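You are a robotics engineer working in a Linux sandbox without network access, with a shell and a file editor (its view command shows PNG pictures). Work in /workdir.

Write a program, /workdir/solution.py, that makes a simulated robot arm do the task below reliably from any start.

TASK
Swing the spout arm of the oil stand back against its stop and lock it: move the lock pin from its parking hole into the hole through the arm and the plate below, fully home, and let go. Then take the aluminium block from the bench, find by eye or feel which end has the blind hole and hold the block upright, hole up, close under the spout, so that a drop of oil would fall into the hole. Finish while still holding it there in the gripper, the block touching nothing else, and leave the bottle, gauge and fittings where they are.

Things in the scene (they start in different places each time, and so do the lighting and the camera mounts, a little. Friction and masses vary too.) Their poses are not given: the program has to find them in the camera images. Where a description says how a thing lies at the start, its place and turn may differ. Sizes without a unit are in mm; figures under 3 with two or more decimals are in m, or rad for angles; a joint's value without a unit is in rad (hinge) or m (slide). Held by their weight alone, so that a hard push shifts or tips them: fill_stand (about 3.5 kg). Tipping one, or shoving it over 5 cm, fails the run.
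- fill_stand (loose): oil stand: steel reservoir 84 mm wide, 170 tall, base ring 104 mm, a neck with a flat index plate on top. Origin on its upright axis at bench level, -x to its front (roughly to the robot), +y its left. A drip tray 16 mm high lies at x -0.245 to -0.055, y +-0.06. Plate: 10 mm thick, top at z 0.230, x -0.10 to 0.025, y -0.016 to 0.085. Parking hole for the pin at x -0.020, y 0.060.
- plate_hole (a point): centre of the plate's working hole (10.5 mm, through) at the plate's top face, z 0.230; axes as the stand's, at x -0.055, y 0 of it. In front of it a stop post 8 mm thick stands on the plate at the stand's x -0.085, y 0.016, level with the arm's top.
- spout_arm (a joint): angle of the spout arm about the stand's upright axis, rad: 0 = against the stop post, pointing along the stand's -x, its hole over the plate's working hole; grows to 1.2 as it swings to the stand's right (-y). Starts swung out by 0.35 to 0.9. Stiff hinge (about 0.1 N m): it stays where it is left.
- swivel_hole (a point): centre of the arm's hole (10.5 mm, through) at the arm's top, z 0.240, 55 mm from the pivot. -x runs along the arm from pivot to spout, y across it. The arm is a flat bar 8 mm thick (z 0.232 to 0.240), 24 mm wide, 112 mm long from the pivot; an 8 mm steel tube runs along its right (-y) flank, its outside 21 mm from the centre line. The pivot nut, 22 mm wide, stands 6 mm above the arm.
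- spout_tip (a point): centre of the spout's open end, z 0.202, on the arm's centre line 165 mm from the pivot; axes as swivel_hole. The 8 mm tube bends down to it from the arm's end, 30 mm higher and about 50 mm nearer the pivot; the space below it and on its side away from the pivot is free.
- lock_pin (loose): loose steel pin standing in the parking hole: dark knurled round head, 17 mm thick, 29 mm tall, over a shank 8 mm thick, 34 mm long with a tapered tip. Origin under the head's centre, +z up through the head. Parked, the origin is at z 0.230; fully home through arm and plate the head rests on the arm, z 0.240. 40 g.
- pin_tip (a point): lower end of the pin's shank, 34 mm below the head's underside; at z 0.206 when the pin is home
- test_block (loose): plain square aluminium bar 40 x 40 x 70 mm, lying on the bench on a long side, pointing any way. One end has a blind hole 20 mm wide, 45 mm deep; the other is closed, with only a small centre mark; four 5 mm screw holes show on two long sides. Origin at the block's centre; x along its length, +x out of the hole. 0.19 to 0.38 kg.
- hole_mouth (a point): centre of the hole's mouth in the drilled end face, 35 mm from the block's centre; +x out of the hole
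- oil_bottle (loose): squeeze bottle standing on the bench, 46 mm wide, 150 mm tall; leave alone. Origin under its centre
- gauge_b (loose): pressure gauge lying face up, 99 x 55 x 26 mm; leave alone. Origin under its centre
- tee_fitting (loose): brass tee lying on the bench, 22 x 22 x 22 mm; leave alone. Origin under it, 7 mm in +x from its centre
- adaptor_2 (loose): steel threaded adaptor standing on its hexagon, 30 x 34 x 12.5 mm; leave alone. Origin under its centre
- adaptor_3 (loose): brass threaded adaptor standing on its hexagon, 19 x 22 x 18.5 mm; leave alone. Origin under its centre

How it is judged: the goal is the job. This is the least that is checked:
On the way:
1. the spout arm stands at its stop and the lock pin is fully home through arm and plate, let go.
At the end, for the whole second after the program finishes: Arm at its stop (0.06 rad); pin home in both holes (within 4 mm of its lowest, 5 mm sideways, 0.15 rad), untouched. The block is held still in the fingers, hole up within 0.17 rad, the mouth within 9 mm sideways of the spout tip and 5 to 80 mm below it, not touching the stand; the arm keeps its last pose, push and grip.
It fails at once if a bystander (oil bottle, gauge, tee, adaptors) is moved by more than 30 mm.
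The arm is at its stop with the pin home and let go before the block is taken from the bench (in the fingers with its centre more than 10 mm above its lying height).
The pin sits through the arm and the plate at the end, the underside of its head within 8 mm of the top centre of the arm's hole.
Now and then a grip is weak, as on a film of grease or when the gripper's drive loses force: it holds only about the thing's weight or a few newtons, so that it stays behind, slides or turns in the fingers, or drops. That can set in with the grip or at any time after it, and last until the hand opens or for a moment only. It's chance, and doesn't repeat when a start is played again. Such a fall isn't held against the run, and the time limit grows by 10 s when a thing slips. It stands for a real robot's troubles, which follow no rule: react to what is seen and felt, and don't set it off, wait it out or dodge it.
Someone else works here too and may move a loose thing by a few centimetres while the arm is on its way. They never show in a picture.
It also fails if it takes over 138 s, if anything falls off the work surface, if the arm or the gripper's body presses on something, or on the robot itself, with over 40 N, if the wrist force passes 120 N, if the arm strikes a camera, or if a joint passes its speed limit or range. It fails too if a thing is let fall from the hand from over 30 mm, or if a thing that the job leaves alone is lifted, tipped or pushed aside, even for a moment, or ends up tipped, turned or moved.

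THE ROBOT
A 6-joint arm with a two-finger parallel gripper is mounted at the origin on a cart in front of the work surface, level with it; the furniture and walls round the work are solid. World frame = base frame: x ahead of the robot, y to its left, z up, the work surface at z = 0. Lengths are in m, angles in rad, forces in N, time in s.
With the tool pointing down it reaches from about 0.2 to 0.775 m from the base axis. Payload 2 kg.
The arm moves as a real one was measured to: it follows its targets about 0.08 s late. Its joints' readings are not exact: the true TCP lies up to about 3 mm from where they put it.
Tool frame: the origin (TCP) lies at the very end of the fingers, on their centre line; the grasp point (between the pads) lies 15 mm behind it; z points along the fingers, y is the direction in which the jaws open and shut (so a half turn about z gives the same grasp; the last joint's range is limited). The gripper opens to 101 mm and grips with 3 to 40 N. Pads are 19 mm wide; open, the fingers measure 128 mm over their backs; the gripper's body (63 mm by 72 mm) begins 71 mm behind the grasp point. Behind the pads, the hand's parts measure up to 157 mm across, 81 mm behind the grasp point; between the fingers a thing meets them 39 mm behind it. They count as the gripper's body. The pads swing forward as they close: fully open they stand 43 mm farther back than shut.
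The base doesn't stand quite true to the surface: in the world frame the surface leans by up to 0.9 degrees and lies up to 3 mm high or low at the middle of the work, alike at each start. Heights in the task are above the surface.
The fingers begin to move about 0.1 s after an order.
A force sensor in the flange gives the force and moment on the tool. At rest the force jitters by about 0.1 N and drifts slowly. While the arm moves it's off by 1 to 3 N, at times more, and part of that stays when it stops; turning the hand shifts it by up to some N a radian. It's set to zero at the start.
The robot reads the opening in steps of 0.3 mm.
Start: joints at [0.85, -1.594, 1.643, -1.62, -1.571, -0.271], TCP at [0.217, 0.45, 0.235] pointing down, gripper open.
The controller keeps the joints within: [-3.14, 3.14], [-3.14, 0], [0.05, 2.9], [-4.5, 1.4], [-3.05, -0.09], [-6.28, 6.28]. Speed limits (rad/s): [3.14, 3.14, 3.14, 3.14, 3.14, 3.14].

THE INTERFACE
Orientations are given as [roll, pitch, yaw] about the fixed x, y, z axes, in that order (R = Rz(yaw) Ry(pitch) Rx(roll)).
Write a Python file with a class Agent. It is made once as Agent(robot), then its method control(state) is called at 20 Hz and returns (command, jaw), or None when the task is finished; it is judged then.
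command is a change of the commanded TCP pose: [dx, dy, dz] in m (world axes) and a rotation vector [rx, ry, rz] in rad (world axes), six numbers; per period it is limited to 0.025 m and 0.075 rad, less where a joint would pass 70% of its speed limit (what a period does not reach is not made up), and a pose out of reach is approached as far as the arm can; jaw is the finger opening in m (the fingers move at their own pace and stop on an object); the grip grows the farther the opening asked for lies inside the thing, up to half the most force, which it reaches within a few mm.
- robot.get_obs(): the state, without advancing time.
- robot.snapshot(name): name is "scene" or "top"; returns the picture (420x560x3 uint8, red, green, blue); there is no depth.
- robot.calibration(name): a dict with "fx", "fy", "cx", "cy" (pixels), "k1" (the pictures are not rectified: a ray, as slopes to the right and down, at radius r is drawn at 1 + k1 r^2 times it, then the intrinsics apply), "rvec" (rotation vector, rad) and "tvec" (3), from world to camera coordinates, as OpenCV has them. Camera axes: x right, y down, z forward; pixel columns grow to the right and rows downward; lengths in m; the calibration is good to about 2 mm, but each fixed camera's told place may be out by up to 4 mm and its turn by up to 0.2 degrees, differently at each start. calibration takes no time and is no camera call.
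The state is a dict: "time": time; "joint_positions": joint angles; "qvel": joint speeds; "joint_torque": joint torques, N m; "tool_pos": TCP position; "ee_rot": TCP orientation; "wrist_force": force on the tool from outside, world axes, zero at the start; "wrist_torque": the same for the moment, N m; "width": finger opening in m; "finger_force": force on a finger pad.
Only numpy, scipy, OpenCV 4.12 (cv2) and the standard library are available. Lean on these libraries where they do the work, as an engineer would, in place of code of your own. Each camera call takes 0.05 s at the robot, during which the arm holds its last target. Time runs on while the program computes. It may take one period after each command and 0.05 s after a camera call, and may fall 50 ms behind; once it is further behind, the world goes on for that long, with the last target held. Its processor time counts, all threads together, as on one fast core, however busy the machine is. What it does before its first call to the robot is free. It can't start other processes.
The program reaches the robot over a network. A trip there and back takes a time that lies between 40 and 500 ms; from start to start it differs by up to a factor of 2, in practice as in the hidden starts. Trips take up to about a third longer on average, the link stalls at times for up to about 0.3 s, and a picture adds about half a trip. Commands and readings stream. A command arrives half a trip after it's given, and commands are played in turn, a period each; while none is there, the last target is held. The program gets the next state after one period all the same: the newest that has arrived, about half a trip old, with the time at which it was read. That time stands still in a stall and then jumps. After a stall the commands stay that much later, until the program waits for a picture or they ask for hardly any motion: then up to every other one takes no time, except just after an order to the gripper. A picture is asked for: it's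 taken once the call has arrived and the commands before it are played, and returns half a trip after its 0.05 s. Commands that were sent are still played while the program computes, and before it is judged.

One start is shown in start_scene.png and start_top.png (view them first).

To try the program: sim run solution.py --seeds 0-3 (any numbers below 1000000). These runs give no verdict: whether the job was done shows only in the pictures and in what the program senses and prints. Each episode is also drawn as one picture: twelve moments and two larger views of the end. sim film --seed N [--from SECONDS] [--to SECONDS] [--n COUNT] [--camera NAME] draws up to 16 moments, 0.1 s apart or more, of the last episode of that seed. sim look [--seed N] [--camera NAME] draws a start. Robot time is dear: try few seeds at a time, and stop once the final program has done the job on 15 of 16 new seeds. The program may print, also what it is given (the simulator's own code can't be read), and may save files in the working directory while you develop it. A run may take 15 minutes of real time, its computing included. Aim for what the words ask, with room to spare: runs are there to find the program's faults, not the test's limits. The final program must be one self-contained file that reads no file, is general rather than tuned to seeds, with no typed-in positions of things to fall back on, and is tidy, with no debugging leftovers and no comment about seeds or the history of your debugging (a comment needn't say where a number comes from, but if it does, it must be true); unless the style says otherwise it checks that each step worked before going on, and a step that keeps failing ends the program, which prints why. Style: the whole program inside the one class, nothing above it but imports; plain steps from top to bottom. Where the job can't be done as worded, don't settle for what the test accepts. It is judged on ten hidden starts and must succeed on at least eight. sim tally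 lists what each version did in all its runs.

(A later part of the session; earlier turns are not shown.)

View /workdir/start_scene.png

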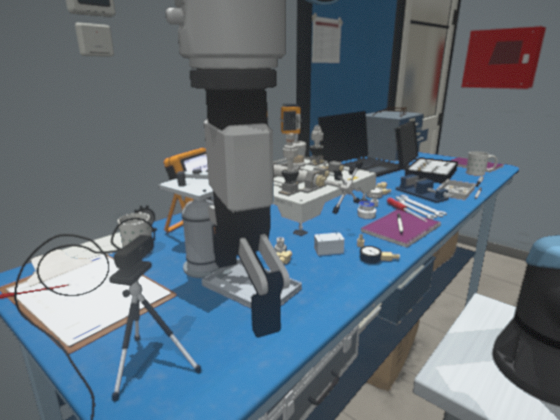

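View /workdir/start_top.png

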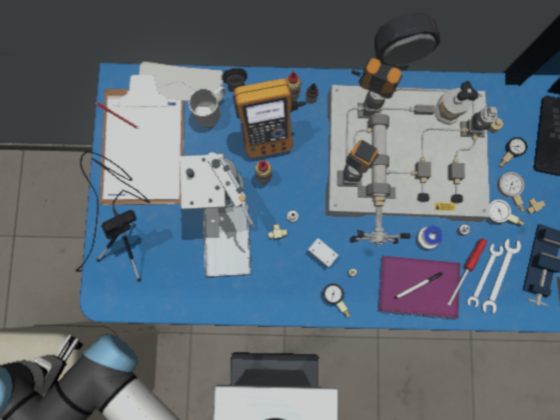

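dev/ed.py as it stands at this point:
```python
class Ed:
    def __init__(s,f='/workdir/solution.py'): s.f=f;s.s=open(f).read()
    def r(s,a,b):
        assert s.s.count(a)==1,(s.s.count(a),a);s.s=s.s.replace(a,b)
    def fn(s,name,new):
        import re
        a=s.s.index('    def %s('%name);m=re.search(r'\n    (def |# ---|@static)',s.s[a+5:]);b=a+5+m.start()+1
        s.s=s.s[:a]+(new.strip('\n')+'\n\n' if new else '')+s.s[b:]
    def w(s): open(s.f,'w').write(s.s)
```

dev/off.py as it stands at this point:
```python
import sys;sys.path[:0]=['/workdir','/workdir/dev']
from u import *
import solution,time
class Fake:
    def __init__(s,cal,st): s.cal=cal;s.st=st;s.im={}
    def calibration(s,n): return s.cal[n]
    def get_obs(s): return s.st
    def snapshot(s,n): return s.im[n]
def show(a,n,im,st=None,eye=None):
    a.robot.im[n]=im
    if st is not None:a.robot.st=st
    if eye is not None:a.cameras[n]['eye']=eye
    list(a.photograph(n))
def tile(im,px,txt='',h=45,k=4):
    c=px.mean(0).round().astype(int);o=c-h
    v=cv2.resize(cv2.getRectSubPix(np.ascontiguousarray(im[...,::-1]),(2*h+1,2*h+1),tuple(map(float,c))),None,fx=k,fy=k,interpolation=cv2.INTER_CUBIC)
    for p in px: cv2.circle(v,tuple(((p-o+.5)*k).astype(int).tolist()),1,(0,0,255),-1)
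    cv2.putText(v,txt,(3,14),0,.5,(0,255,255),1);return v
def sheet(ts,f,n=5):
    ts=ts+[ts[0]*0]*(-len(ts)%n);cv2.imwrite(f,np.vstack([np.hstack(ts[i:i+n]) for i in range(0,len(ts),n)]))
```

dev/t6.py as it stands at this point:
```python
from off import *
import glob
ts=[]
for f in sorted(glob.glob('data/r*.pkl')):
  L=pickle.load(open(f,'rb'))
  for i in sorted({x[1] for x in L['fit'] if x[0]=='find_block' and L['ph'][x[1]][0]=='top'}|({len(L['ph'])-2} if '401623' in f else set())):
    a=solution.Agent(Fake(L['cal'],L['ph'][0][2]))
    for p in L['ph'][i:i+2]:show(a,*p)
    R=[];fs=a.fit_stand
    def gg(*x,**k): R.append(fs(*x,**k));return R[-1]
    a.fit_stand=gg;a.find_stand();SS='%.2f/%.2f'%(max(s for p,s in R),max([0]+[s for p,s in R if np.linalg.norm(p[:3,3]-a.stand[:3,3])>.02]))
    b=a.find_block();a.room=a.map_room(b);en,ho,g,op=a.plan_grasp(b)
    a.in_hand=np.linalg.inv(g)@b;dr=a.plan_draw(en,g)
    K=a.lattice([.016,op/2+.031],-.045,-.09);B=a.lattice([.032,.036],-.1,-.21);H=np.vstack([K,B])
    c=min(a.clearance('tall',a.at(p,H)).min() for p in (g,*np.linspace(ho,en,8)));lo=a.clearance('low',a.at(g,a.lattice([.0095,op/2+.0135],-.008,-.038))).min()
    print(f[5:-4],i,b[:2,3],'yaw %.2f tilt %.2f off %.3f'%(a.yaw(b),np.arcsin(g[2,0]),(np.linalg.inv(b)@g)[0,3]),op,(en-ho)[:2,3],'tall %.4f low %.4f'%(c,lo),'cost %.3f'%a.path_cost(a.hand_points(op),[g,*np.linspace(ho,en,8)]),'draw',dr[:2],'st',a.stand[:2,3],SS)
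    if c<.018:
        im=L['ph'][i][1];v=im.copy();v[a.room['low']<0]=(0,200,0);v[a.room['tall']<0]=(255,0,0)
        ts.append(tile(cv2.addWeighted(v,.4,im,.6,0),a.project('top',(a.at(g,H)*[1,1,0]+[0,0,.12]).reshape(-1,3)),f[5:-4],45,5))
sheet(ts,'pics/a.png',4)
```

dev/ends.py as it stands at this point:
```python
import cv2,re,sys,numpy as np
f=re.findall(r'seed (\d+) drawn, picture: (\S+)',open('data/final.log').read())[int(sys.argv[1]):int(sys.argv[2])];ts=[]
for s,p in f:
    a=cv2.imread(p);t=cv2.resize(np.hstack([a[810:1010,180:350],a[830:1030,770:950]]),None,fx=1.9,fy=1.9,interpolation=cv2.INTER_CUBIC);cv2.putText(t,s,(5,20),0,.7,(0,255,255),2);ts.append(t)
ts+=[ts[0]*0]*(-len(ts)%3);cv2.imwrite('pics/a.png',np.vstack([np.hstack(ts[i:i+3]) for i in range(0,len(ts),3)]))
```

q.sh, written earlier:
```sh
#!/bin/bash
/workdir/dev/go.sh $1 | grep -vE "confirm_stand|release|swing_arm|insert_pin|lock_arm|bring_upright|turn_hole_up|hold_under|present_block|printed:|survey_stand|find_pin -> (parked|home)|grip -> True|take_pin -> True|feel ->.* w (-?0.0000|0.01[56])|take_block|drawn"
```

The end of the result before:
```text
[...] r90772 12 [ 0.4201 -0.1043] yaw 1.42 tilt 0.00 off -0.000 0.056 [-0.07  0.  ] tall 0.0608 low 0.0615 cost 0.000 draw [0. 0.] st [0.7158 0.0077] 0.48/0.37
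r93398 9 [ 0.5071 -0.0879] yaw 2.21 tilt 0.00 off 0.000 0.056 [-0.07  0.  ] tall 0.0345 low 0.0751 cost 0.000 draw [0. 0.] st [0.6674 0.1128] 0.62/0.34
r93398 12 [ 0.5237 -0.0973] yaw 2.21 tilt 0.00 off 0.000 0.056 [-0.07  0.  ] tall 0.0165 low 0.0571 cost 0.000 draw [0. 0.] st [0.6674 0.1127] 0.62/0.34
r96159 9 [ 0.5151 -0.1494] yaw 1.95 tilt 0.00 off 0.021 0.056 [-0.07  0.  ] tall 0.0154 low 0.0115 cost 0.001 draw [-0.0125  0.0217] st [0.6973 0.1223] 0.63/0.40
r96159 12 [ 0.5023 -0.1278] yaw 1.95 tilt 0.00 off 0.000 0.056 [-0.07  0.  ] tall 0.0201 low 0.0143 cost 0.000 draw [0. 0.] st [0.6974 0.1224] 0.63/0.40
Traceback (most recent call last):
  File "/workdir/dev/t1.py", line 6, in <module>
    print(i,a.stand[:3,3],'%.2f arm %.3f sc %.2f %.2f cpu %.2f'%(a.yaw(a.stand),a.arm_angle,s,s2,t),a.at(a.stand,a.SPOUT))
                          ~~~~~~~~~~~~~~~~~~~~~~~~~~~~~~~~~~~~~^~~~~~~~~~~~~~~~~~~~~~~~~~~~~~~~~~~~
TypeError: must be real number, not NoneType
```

```bash
cd /workdir/dev; python3 - <<'E'
from ed import *
e=Ed()
e.r("draw + 0.008 * self.UP","draw + self.DRAW_LIFT * self.UP");e.r("self.shift(0.008 * self.UP, speed=0.03)","self.shift(self.DRAW_LIFT * self.UP, speed=0.04)");e.r("height > 0.055","height > 0.066")
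e.r("    LIFT = 0.09","    DRAW_LIFT = 0.017  # takes the block over the tray's rim, yet under anything that overhangs it\n    LIFT = 0.09")
e.fn('fit_stand','''
    def stand_parts(self):
        """The plate, the pivot nut and the stop post."""
        return [(self.box([-0.100, -0.016, 0.230], [0.025, 0.085, 0.230]), self.BRIGHT),
                (self.cylinder([0, 0, 0.240], 0.0105, 0.006), self.DARK),
                (self.cylinder([-0.085, 0.016, 0.230], 0.004, 0.010), self.DARK)]

    def fit_stand(self, guess, views, reach, tries=300):
        middle = self.pose(self.at(guess, [-0.04, 0.03, 0]))
        return self.fit(guess, lambda eye: self.outlines(self.stand_parts(), eye), views, reach, middle, tries)
''')
e.r('''        found = [self.fit_stand(guess, ("top",), [0.008, 0.008, 0, 0, 0, 0.08]) for guess in guesses]
        self.stand, score = max(found, key=lambda fit: fit[1])
        if score < 0.3:
            raise RuntimeError("the oil stand is not to be seen")
''','''        poses = np.array([self.fit_stand(guess, ("top",), [0.008, 0.008, 0, 0, 0, 0.08])[0] for guess in guesses])
        scores = self.parts_contrast(poses, self.stand_parts())
        if scores.max() < 0.35:
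            raise RuntimeError("the oil stand is not to be seen")
        self.stand = poses[scores.argmax()]
''')
e.r('''        eye = self.eye_in(self.stand, "top")
        scores = np.mean([self.contrast("top", poses, self.outlines([part], eye)) for part in parts], axis=0)
        return angles[scores.argmax()]
''','''        return angles[self.parts_contrast(poses, parts).argmax()]
''')
e.r('''    def fit(self,''','''    def parts_contrast(self, poses, parts):
        """The contrast in the top picture for each pose, small parts counting as much as large ones."""
        eye = self.eye_in(poses[0], "top")
        return np.mean([self.contrast("top", poses, self.outlines([part], eye)) for part in parts], axis=0)

    def fit(self,''')
e.w()
E
cd ..; cat > dev/t7.py <<'E'
from off import *
import glob
out=[]
for f in sorted(glob.glob('data/r*.pkl')):
  L=pickle.load(open(f,'rb'))
  if not L['ph']: continue
  G=L
  for i,p in enumerate(L['ph'][:10]):
    if p[0]=='top': out.append((f+str(i),L,p))
out+=[(str(i),G,('top',cv2.imread(f'pics/look_{i}.png')[...,::-1])) for i in [*range(2,14),*range(15,27)]]
r=[]
for n,L,p in out:
    a=solution.Agent(Fake(L['cal'],L['ph'][0][2]));show(a,*p);pc=a.parts_contrast;R=[]
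    def g(P,x): R.extend([P,pc(P,x)]);return R[1]
    a.parts_contrast=g;t=time.process_time();a.find_stand();far=np.linalg.norm(R[0][:,:3,3]-a.stand[:3,3],axis=1)>.01
    r.append((R[1].max(),R[1][far].max(initial=0),time.process_time()-t))
r=np.array(r);print(len(r),r.min(0),r.max(0),np.sort(r[:,0]-r[:,1])[:5])
E
python3 dev/t7.py; python3 dev/t6.py | grep -v "draw \[-\?0\. \+-\?0\.\]" | cut -c1-150; dev/q.sh 103 | cut -c1-200;  dev/q.sh 16 | cut -c1-200
```

```text
127 [0.5335 0.0521 0.5815] [0.7187 0.3852 0.9934] [0.1855 0.244  0.2489 0.2559 0.2717]
r188515 17 [0.4267 0.1889] yaw 1.11 tilt 0.50 off -0.000 0.05 [-0.07  0.  ] tall 0.0045 low 0.0255 cost 0.004 draw [-0.025  0.   ] st [0.5933 0.1428] 
r294226 9 [ 0.508 -0.128] yaw 2.18 tilt 0.00 off 0.007 0.056 [-0.07  0.  ] tall 0.0205 low 0.0317 cost 0.000 draw [0.0125 0.0217] st [0.5927 0.1308] 0
r294226 12 [ 0.4893 -0.1389] yaw 2.19 tilt 0.00 off 0.000 0.056 [-0.07  0.  ] tall 0.0154 low 0.0366 cost 0.001 draw [0.0125 0.0217] st [0.5919 0.1301
r29960 9 [ 0.5295 -0.1071] yaw 1.84 tilt -0.25 off -0.011 0.056 [-0.07  0.  ] tall 0.0062 low 0.0044 cost 0.007 draw [-0.0217  0.0125] st [0.649  0.11
r401623 9 [ 0.53   -0.1653] yaw 2.18 tilt 0.50 off 0.000 0.05 [-0.07  0.  ] tall 0.0079 low 0.0215 cost 0.000 draw [0.   0.05] st [0.6693 0.1743] 0.52
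r401623 12 [ 0.5284 -0.1806] yaw 2.18 tilt 0.50 off 0.007 0.056 [-0.07  0.  ] tall 0.0060 low 0.0075 cost 0.001 draw [0.    0.075] st [0.6693 0.1744] 
r556737 9 [ 0.5377 -0.1051] yaw -3.05 tilt 0.00 off 0.007 0.05 [-0.07  0.  ] tall 0.0139 low 0.0414 cost 0.002 draw [-0.0125  0.0217] st [0.5749 0.029
r584398 14 [0.4222 0.1711] yaw 1.11 tilt 0.85 off -0.001 0.056 [-0.07  0.  ] tall 0.0180 low 0.0105 cost 0.000 draw [-0.075  0.   ] st [0.592  0.1383]
r718358 9 [ 0.5085 -0.1429] yaw 0.89 tilt 0.00 off 0.021 0.056 [-0.05  0.05] tall 0.0034 low 0.0278 cost 0.105 draw [0.    0.025] st [0.6816 0.014 ] 0
r96159 9 [ 0.5151 -0.1494] yaw 1.95 tilt 0.00 off 0.021 0.056 [-0.07  0.  ] tall 0.0154 low 0.0115 cost 0.001 draw [-0.0125  0.0217] st [0.6973 0.1225
seed 103: ran (77.1 s, 3.98 s of it while the program computed)
  peaks (forces smoothed over 0.04 s; joint_speed as a share of its limit): {'wrist_N': 5.49, 'joint_speed': 0.39}; upsets: ['test_block was moved 18 mm at 42.0 s']
    LOG 401623
        find_block -> [ 0.5298 -0.1651  0.0221  0.      0.      2.182 ] cpu 0.23
        plan_grasp -> [array([[ 0.5036, -0.819 ,  0.2751,  0.4404],
           [-0.7187, -0.5738, -0.3926, -0.1374],
           [ 0.4794,  0.    , -0.8776,  0.1012],
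           [ 0.    ,  0.    ,  0.    ,  1.    ]]), array([[ 0.5036, -0.819 ,  0.2751,  0.5104],
           [-0.7187, -0.5738, -0.3926, -0.1374],
           [ 0.4794,  0.    , -0.8776,  0.0712],
           [ 0.    ,  0.    ,  0.    ,  1.    ]]), array([[ 0.5036, -0.819 ,  0.2751,  0.5296],
           [-0.7187, -0.5738, -0.3926, -0.1649],
           [ 0.4794,  0.    , -0.8776,  0.0098],
           [ 0.    ,  0.    ,  0.    ,  1.    ]]), 0.05] cpu 0.23
        plan_draw -> [0.   0.05 0.  ] cpu 0.04
    43.8-44.6 confirm_block -> False tcp [ 0.5104 -0.1374  0.0712] w 0.0500
    Setback at 46 s: the block has been moved
        find_block -> [ 0.5283 -0.1805  0.0232  0.      0.      2.1833] cpu 0.24
        plan_grasp -> [array([[ 0.5045, -0.8182,  0.2756,  0.4348],
           [-0.718 , -0.5749, -0.3923, -0.1471],
           [ 0.4794,  0.    , -0.8776,  0.1024],
           [ 0.    ,  0.    ,  0.    ,  1.    ]]), array([[ 0.5045, -0.8182,  0.2756,  0.5048],
           [-0.718 , -0.5749, -0.3923, -0.1471],
           [ 0.4794,  0.    , -0.8776,  0.0724],
           [ 0.    ,  0.    ,  0.    ,  1.    ]]), array([[ 0.5045, -0.8182,  0.2756,  0.5241],
           [-0.718 , -0.5749, -0.3923, -0.1745],
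           [ 0.4794,  0.    , -0.8776,  0.011 ],
           [ 0.    ,  0.    ,  0.    ,  1.    ]]), 0.056] cpu 0.25
        plan_draw -> [0.    0.075 0.   ] cpu 0.04
    53.2-53.9 confirm_block -> True tcp [ 0.5048 -0.1471  0.0724] w 0.0559
        fit_held_block -> [ 0.435   0.041   0.1358  0.0101 -1.545   0.9802] cpu 0.52
        hole_contrast -> 0.5663 cpu 0.01
        fit_held_block -> [ 0.5051  0.1644  0.1404  0.1021 -1.5665  1.1482] cpu 0.78
        hole_contrast -> 0.5864 cpu 0.01
    The hole is 27 mm below the spout, 0.8 mm aside
    Done at 76 s
1 run
seed 16: ran (59.53 s, 3.17 s of it while the program computed)
  peaks (forces smoothed over 0.04 s; joint_speed as a share of its limit): {'wrist_N': 4.71, 'joint_speed': 0.46}; upsets: ['test_block was moved 20 mm at 9.0 s']
    LOG 29960
        find_block -> [ 0.5294 -0.1069  0.0192  0.      0.      1.8412] cpu 0.20
        plan_grasp -> [array([[-0.2588,  0.9637,  0.0661,  0.4584],
           [ 0.9337,  0.2671, -0.2384, -0.1031],
           [-0.2474,  0.    , -0.9689,  0.0918],
           [ 0.    ,  0.    ,  0.    ,  1.    ]]), array([[-0.2588,  0.9637,  0.0661,  0.5284],
           [ 0.9337,  0.2671, -0.2384, -0.1031],
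           [-0.2474,  0.    , -0.9689,  0.0618],
           [ 0.    ,  0.    ,  0.    ,  1.    ]]), array([[-0.2588,  0.9637,  0.0661,  0.5323],
           [ 0.9337,  0.2671, -0.2384, -0.1174],
           [-0.2474,  0.    , -0.9689,  0.0036],
           [ 0.    ,  0.    ,  0.    ,  1.    ]]), 0.056] cpu 0.22
        plan_draw -> [-0.0217  0.0125  0.    ] cpu 0.04
    42.5-43.2 confirm_block -> True tcp [ 0.5284 -0.1031  0.0618] w 0.0559
        fit_held_block -> [ 0.4123 -0.0338  0.1382 -0.004  -1.5389  0.8743] cpu 0.52
        hole_contrast -> 0.5752 cpu 0.01
        fit_held_block -> [ 0.4844  0.0935  0.1412  3.1089 -1.5619 -2.1585] cpu 0.68
        hole_contrast -> 0.6194 cpu 0.01
    The hole is 25 mm below the spout, 0.5 mm aside
    Done at 58 s
1 run
```

```bash
cd /workdir; awk 'length>120' solution.py; md5sum solution.py; sim run solution.py --seeds 200-203 | tee data/final.log | grep -v -e drawn -e printed:; sim run solution.py --seeds 204-207 | tee -a data/final.log | grep -v -e drawn -e printed:; python3 dev/ends.py 0 8
```

View /workdir/pics/a.png

```text
3256c15101afbe05825da73185b6dc28  solution.py
seed 200: ran (57.22 s, 2.98 s of it while the program computed)
  peaks (forces smoothed over 0.04 s; joint_speed as a share of its limit): {'wrist_N': 5.79, 'joint_speed': 0.47}
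    The hole is 25 mm below the spout, 1.1 mm aside
    Done at 56 s
seed 201: ran (63.16 s, 4.37 s of it while the program computed)
  peaks (forces smoothed over 0.04 s; joint_speed as a share of its limit): {'wrist_N': 6.2, 'joint_speed': 0.47}
    The hole is 25 mm below the spout, 1.8 mm aside
    Done at 62 s
seed 202: ran (77.68 s, 3.82 s of it while the program computed)
  peaks (forces smoothed over 0.04 s; joint_speed as a share of its limit): {'wrist_N': 6.0, 'joint_speed': 0.46}
    Setback at 30 s: the pin is not home
    The hole is 25 mm below the spout, 1.1 mm aside
    Done at 76 s
seed 203: ran (72.9 s, 5.67 s of it while the program computed)
  peaks (forces smoothed over 0.04 s; joint_speed as a share of its limit): {'wrist_N': 6.39, 'joint_speed': 0.46}; upsets: ['test_block was moved 23 mm at 41.8 s']
    Setback at 45 s: the block has been moved
    The hole is 25 mm below the spout, 1.0 mm aside
    Done at 71 s
4 run
seed 204: ran (59.93 s, 3.11 s of it while the program computed)
  peaks (forces smoothed over 0.04 s; joint_speed as a share of its limit): {'wrist_N': 6.13, 'joint_speed': 0.47}
    The hole is 24 mm below the spout, 0.1 mm aside
    Done at 58 s
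seed 205: ran (73.28 s, 3.53 s of it while the program computed)
  peaks (forces smoothed over 0.04 s; joint_speed as a share of its limit): {'wrist_N': 5.65, 'joint_speed': 0.46}; upsets: ['test_block was moved 21 mm at 44.0 s']
    Setback at 48 s: the block has been moved
    The hole is 26 mm below the spout, 1.1 mm aside
    Done at 72 s
seed 206: ran (97.21 s, 4.67 s of it while the program computed)
  peaks (forces smoothed over 0.04 s; joint_speed as a share of its limit): {'wrist_N': 4.61, 'joint_speed': 0.49}; upsets: ['test_block was moved 22 mm at 65.1 s']
    Setback at 16 s: the arm still stands at 0.03 rad
    Setback at 28 s: the arm still stands at 0.03 rad
    Setback at 68 s: the block has been moved
    The hole is 25 mm below the spout, 0.2 mm aside
    Done at 96 s
seed 207: ran (67.23 s, 3.48 s of it while the program computed)
  peaks (forces smoothed over 0.04 s; joint_speed as a share of its limit): {'wrist_N': 4.73, 'joint_speed': 0.51}; upsets: ['test_block was moved 16 mm at 3.2 s']
    The hole is 25 mm below the spout, 0.5 mm aside
    Done at 66 s
4 run
```

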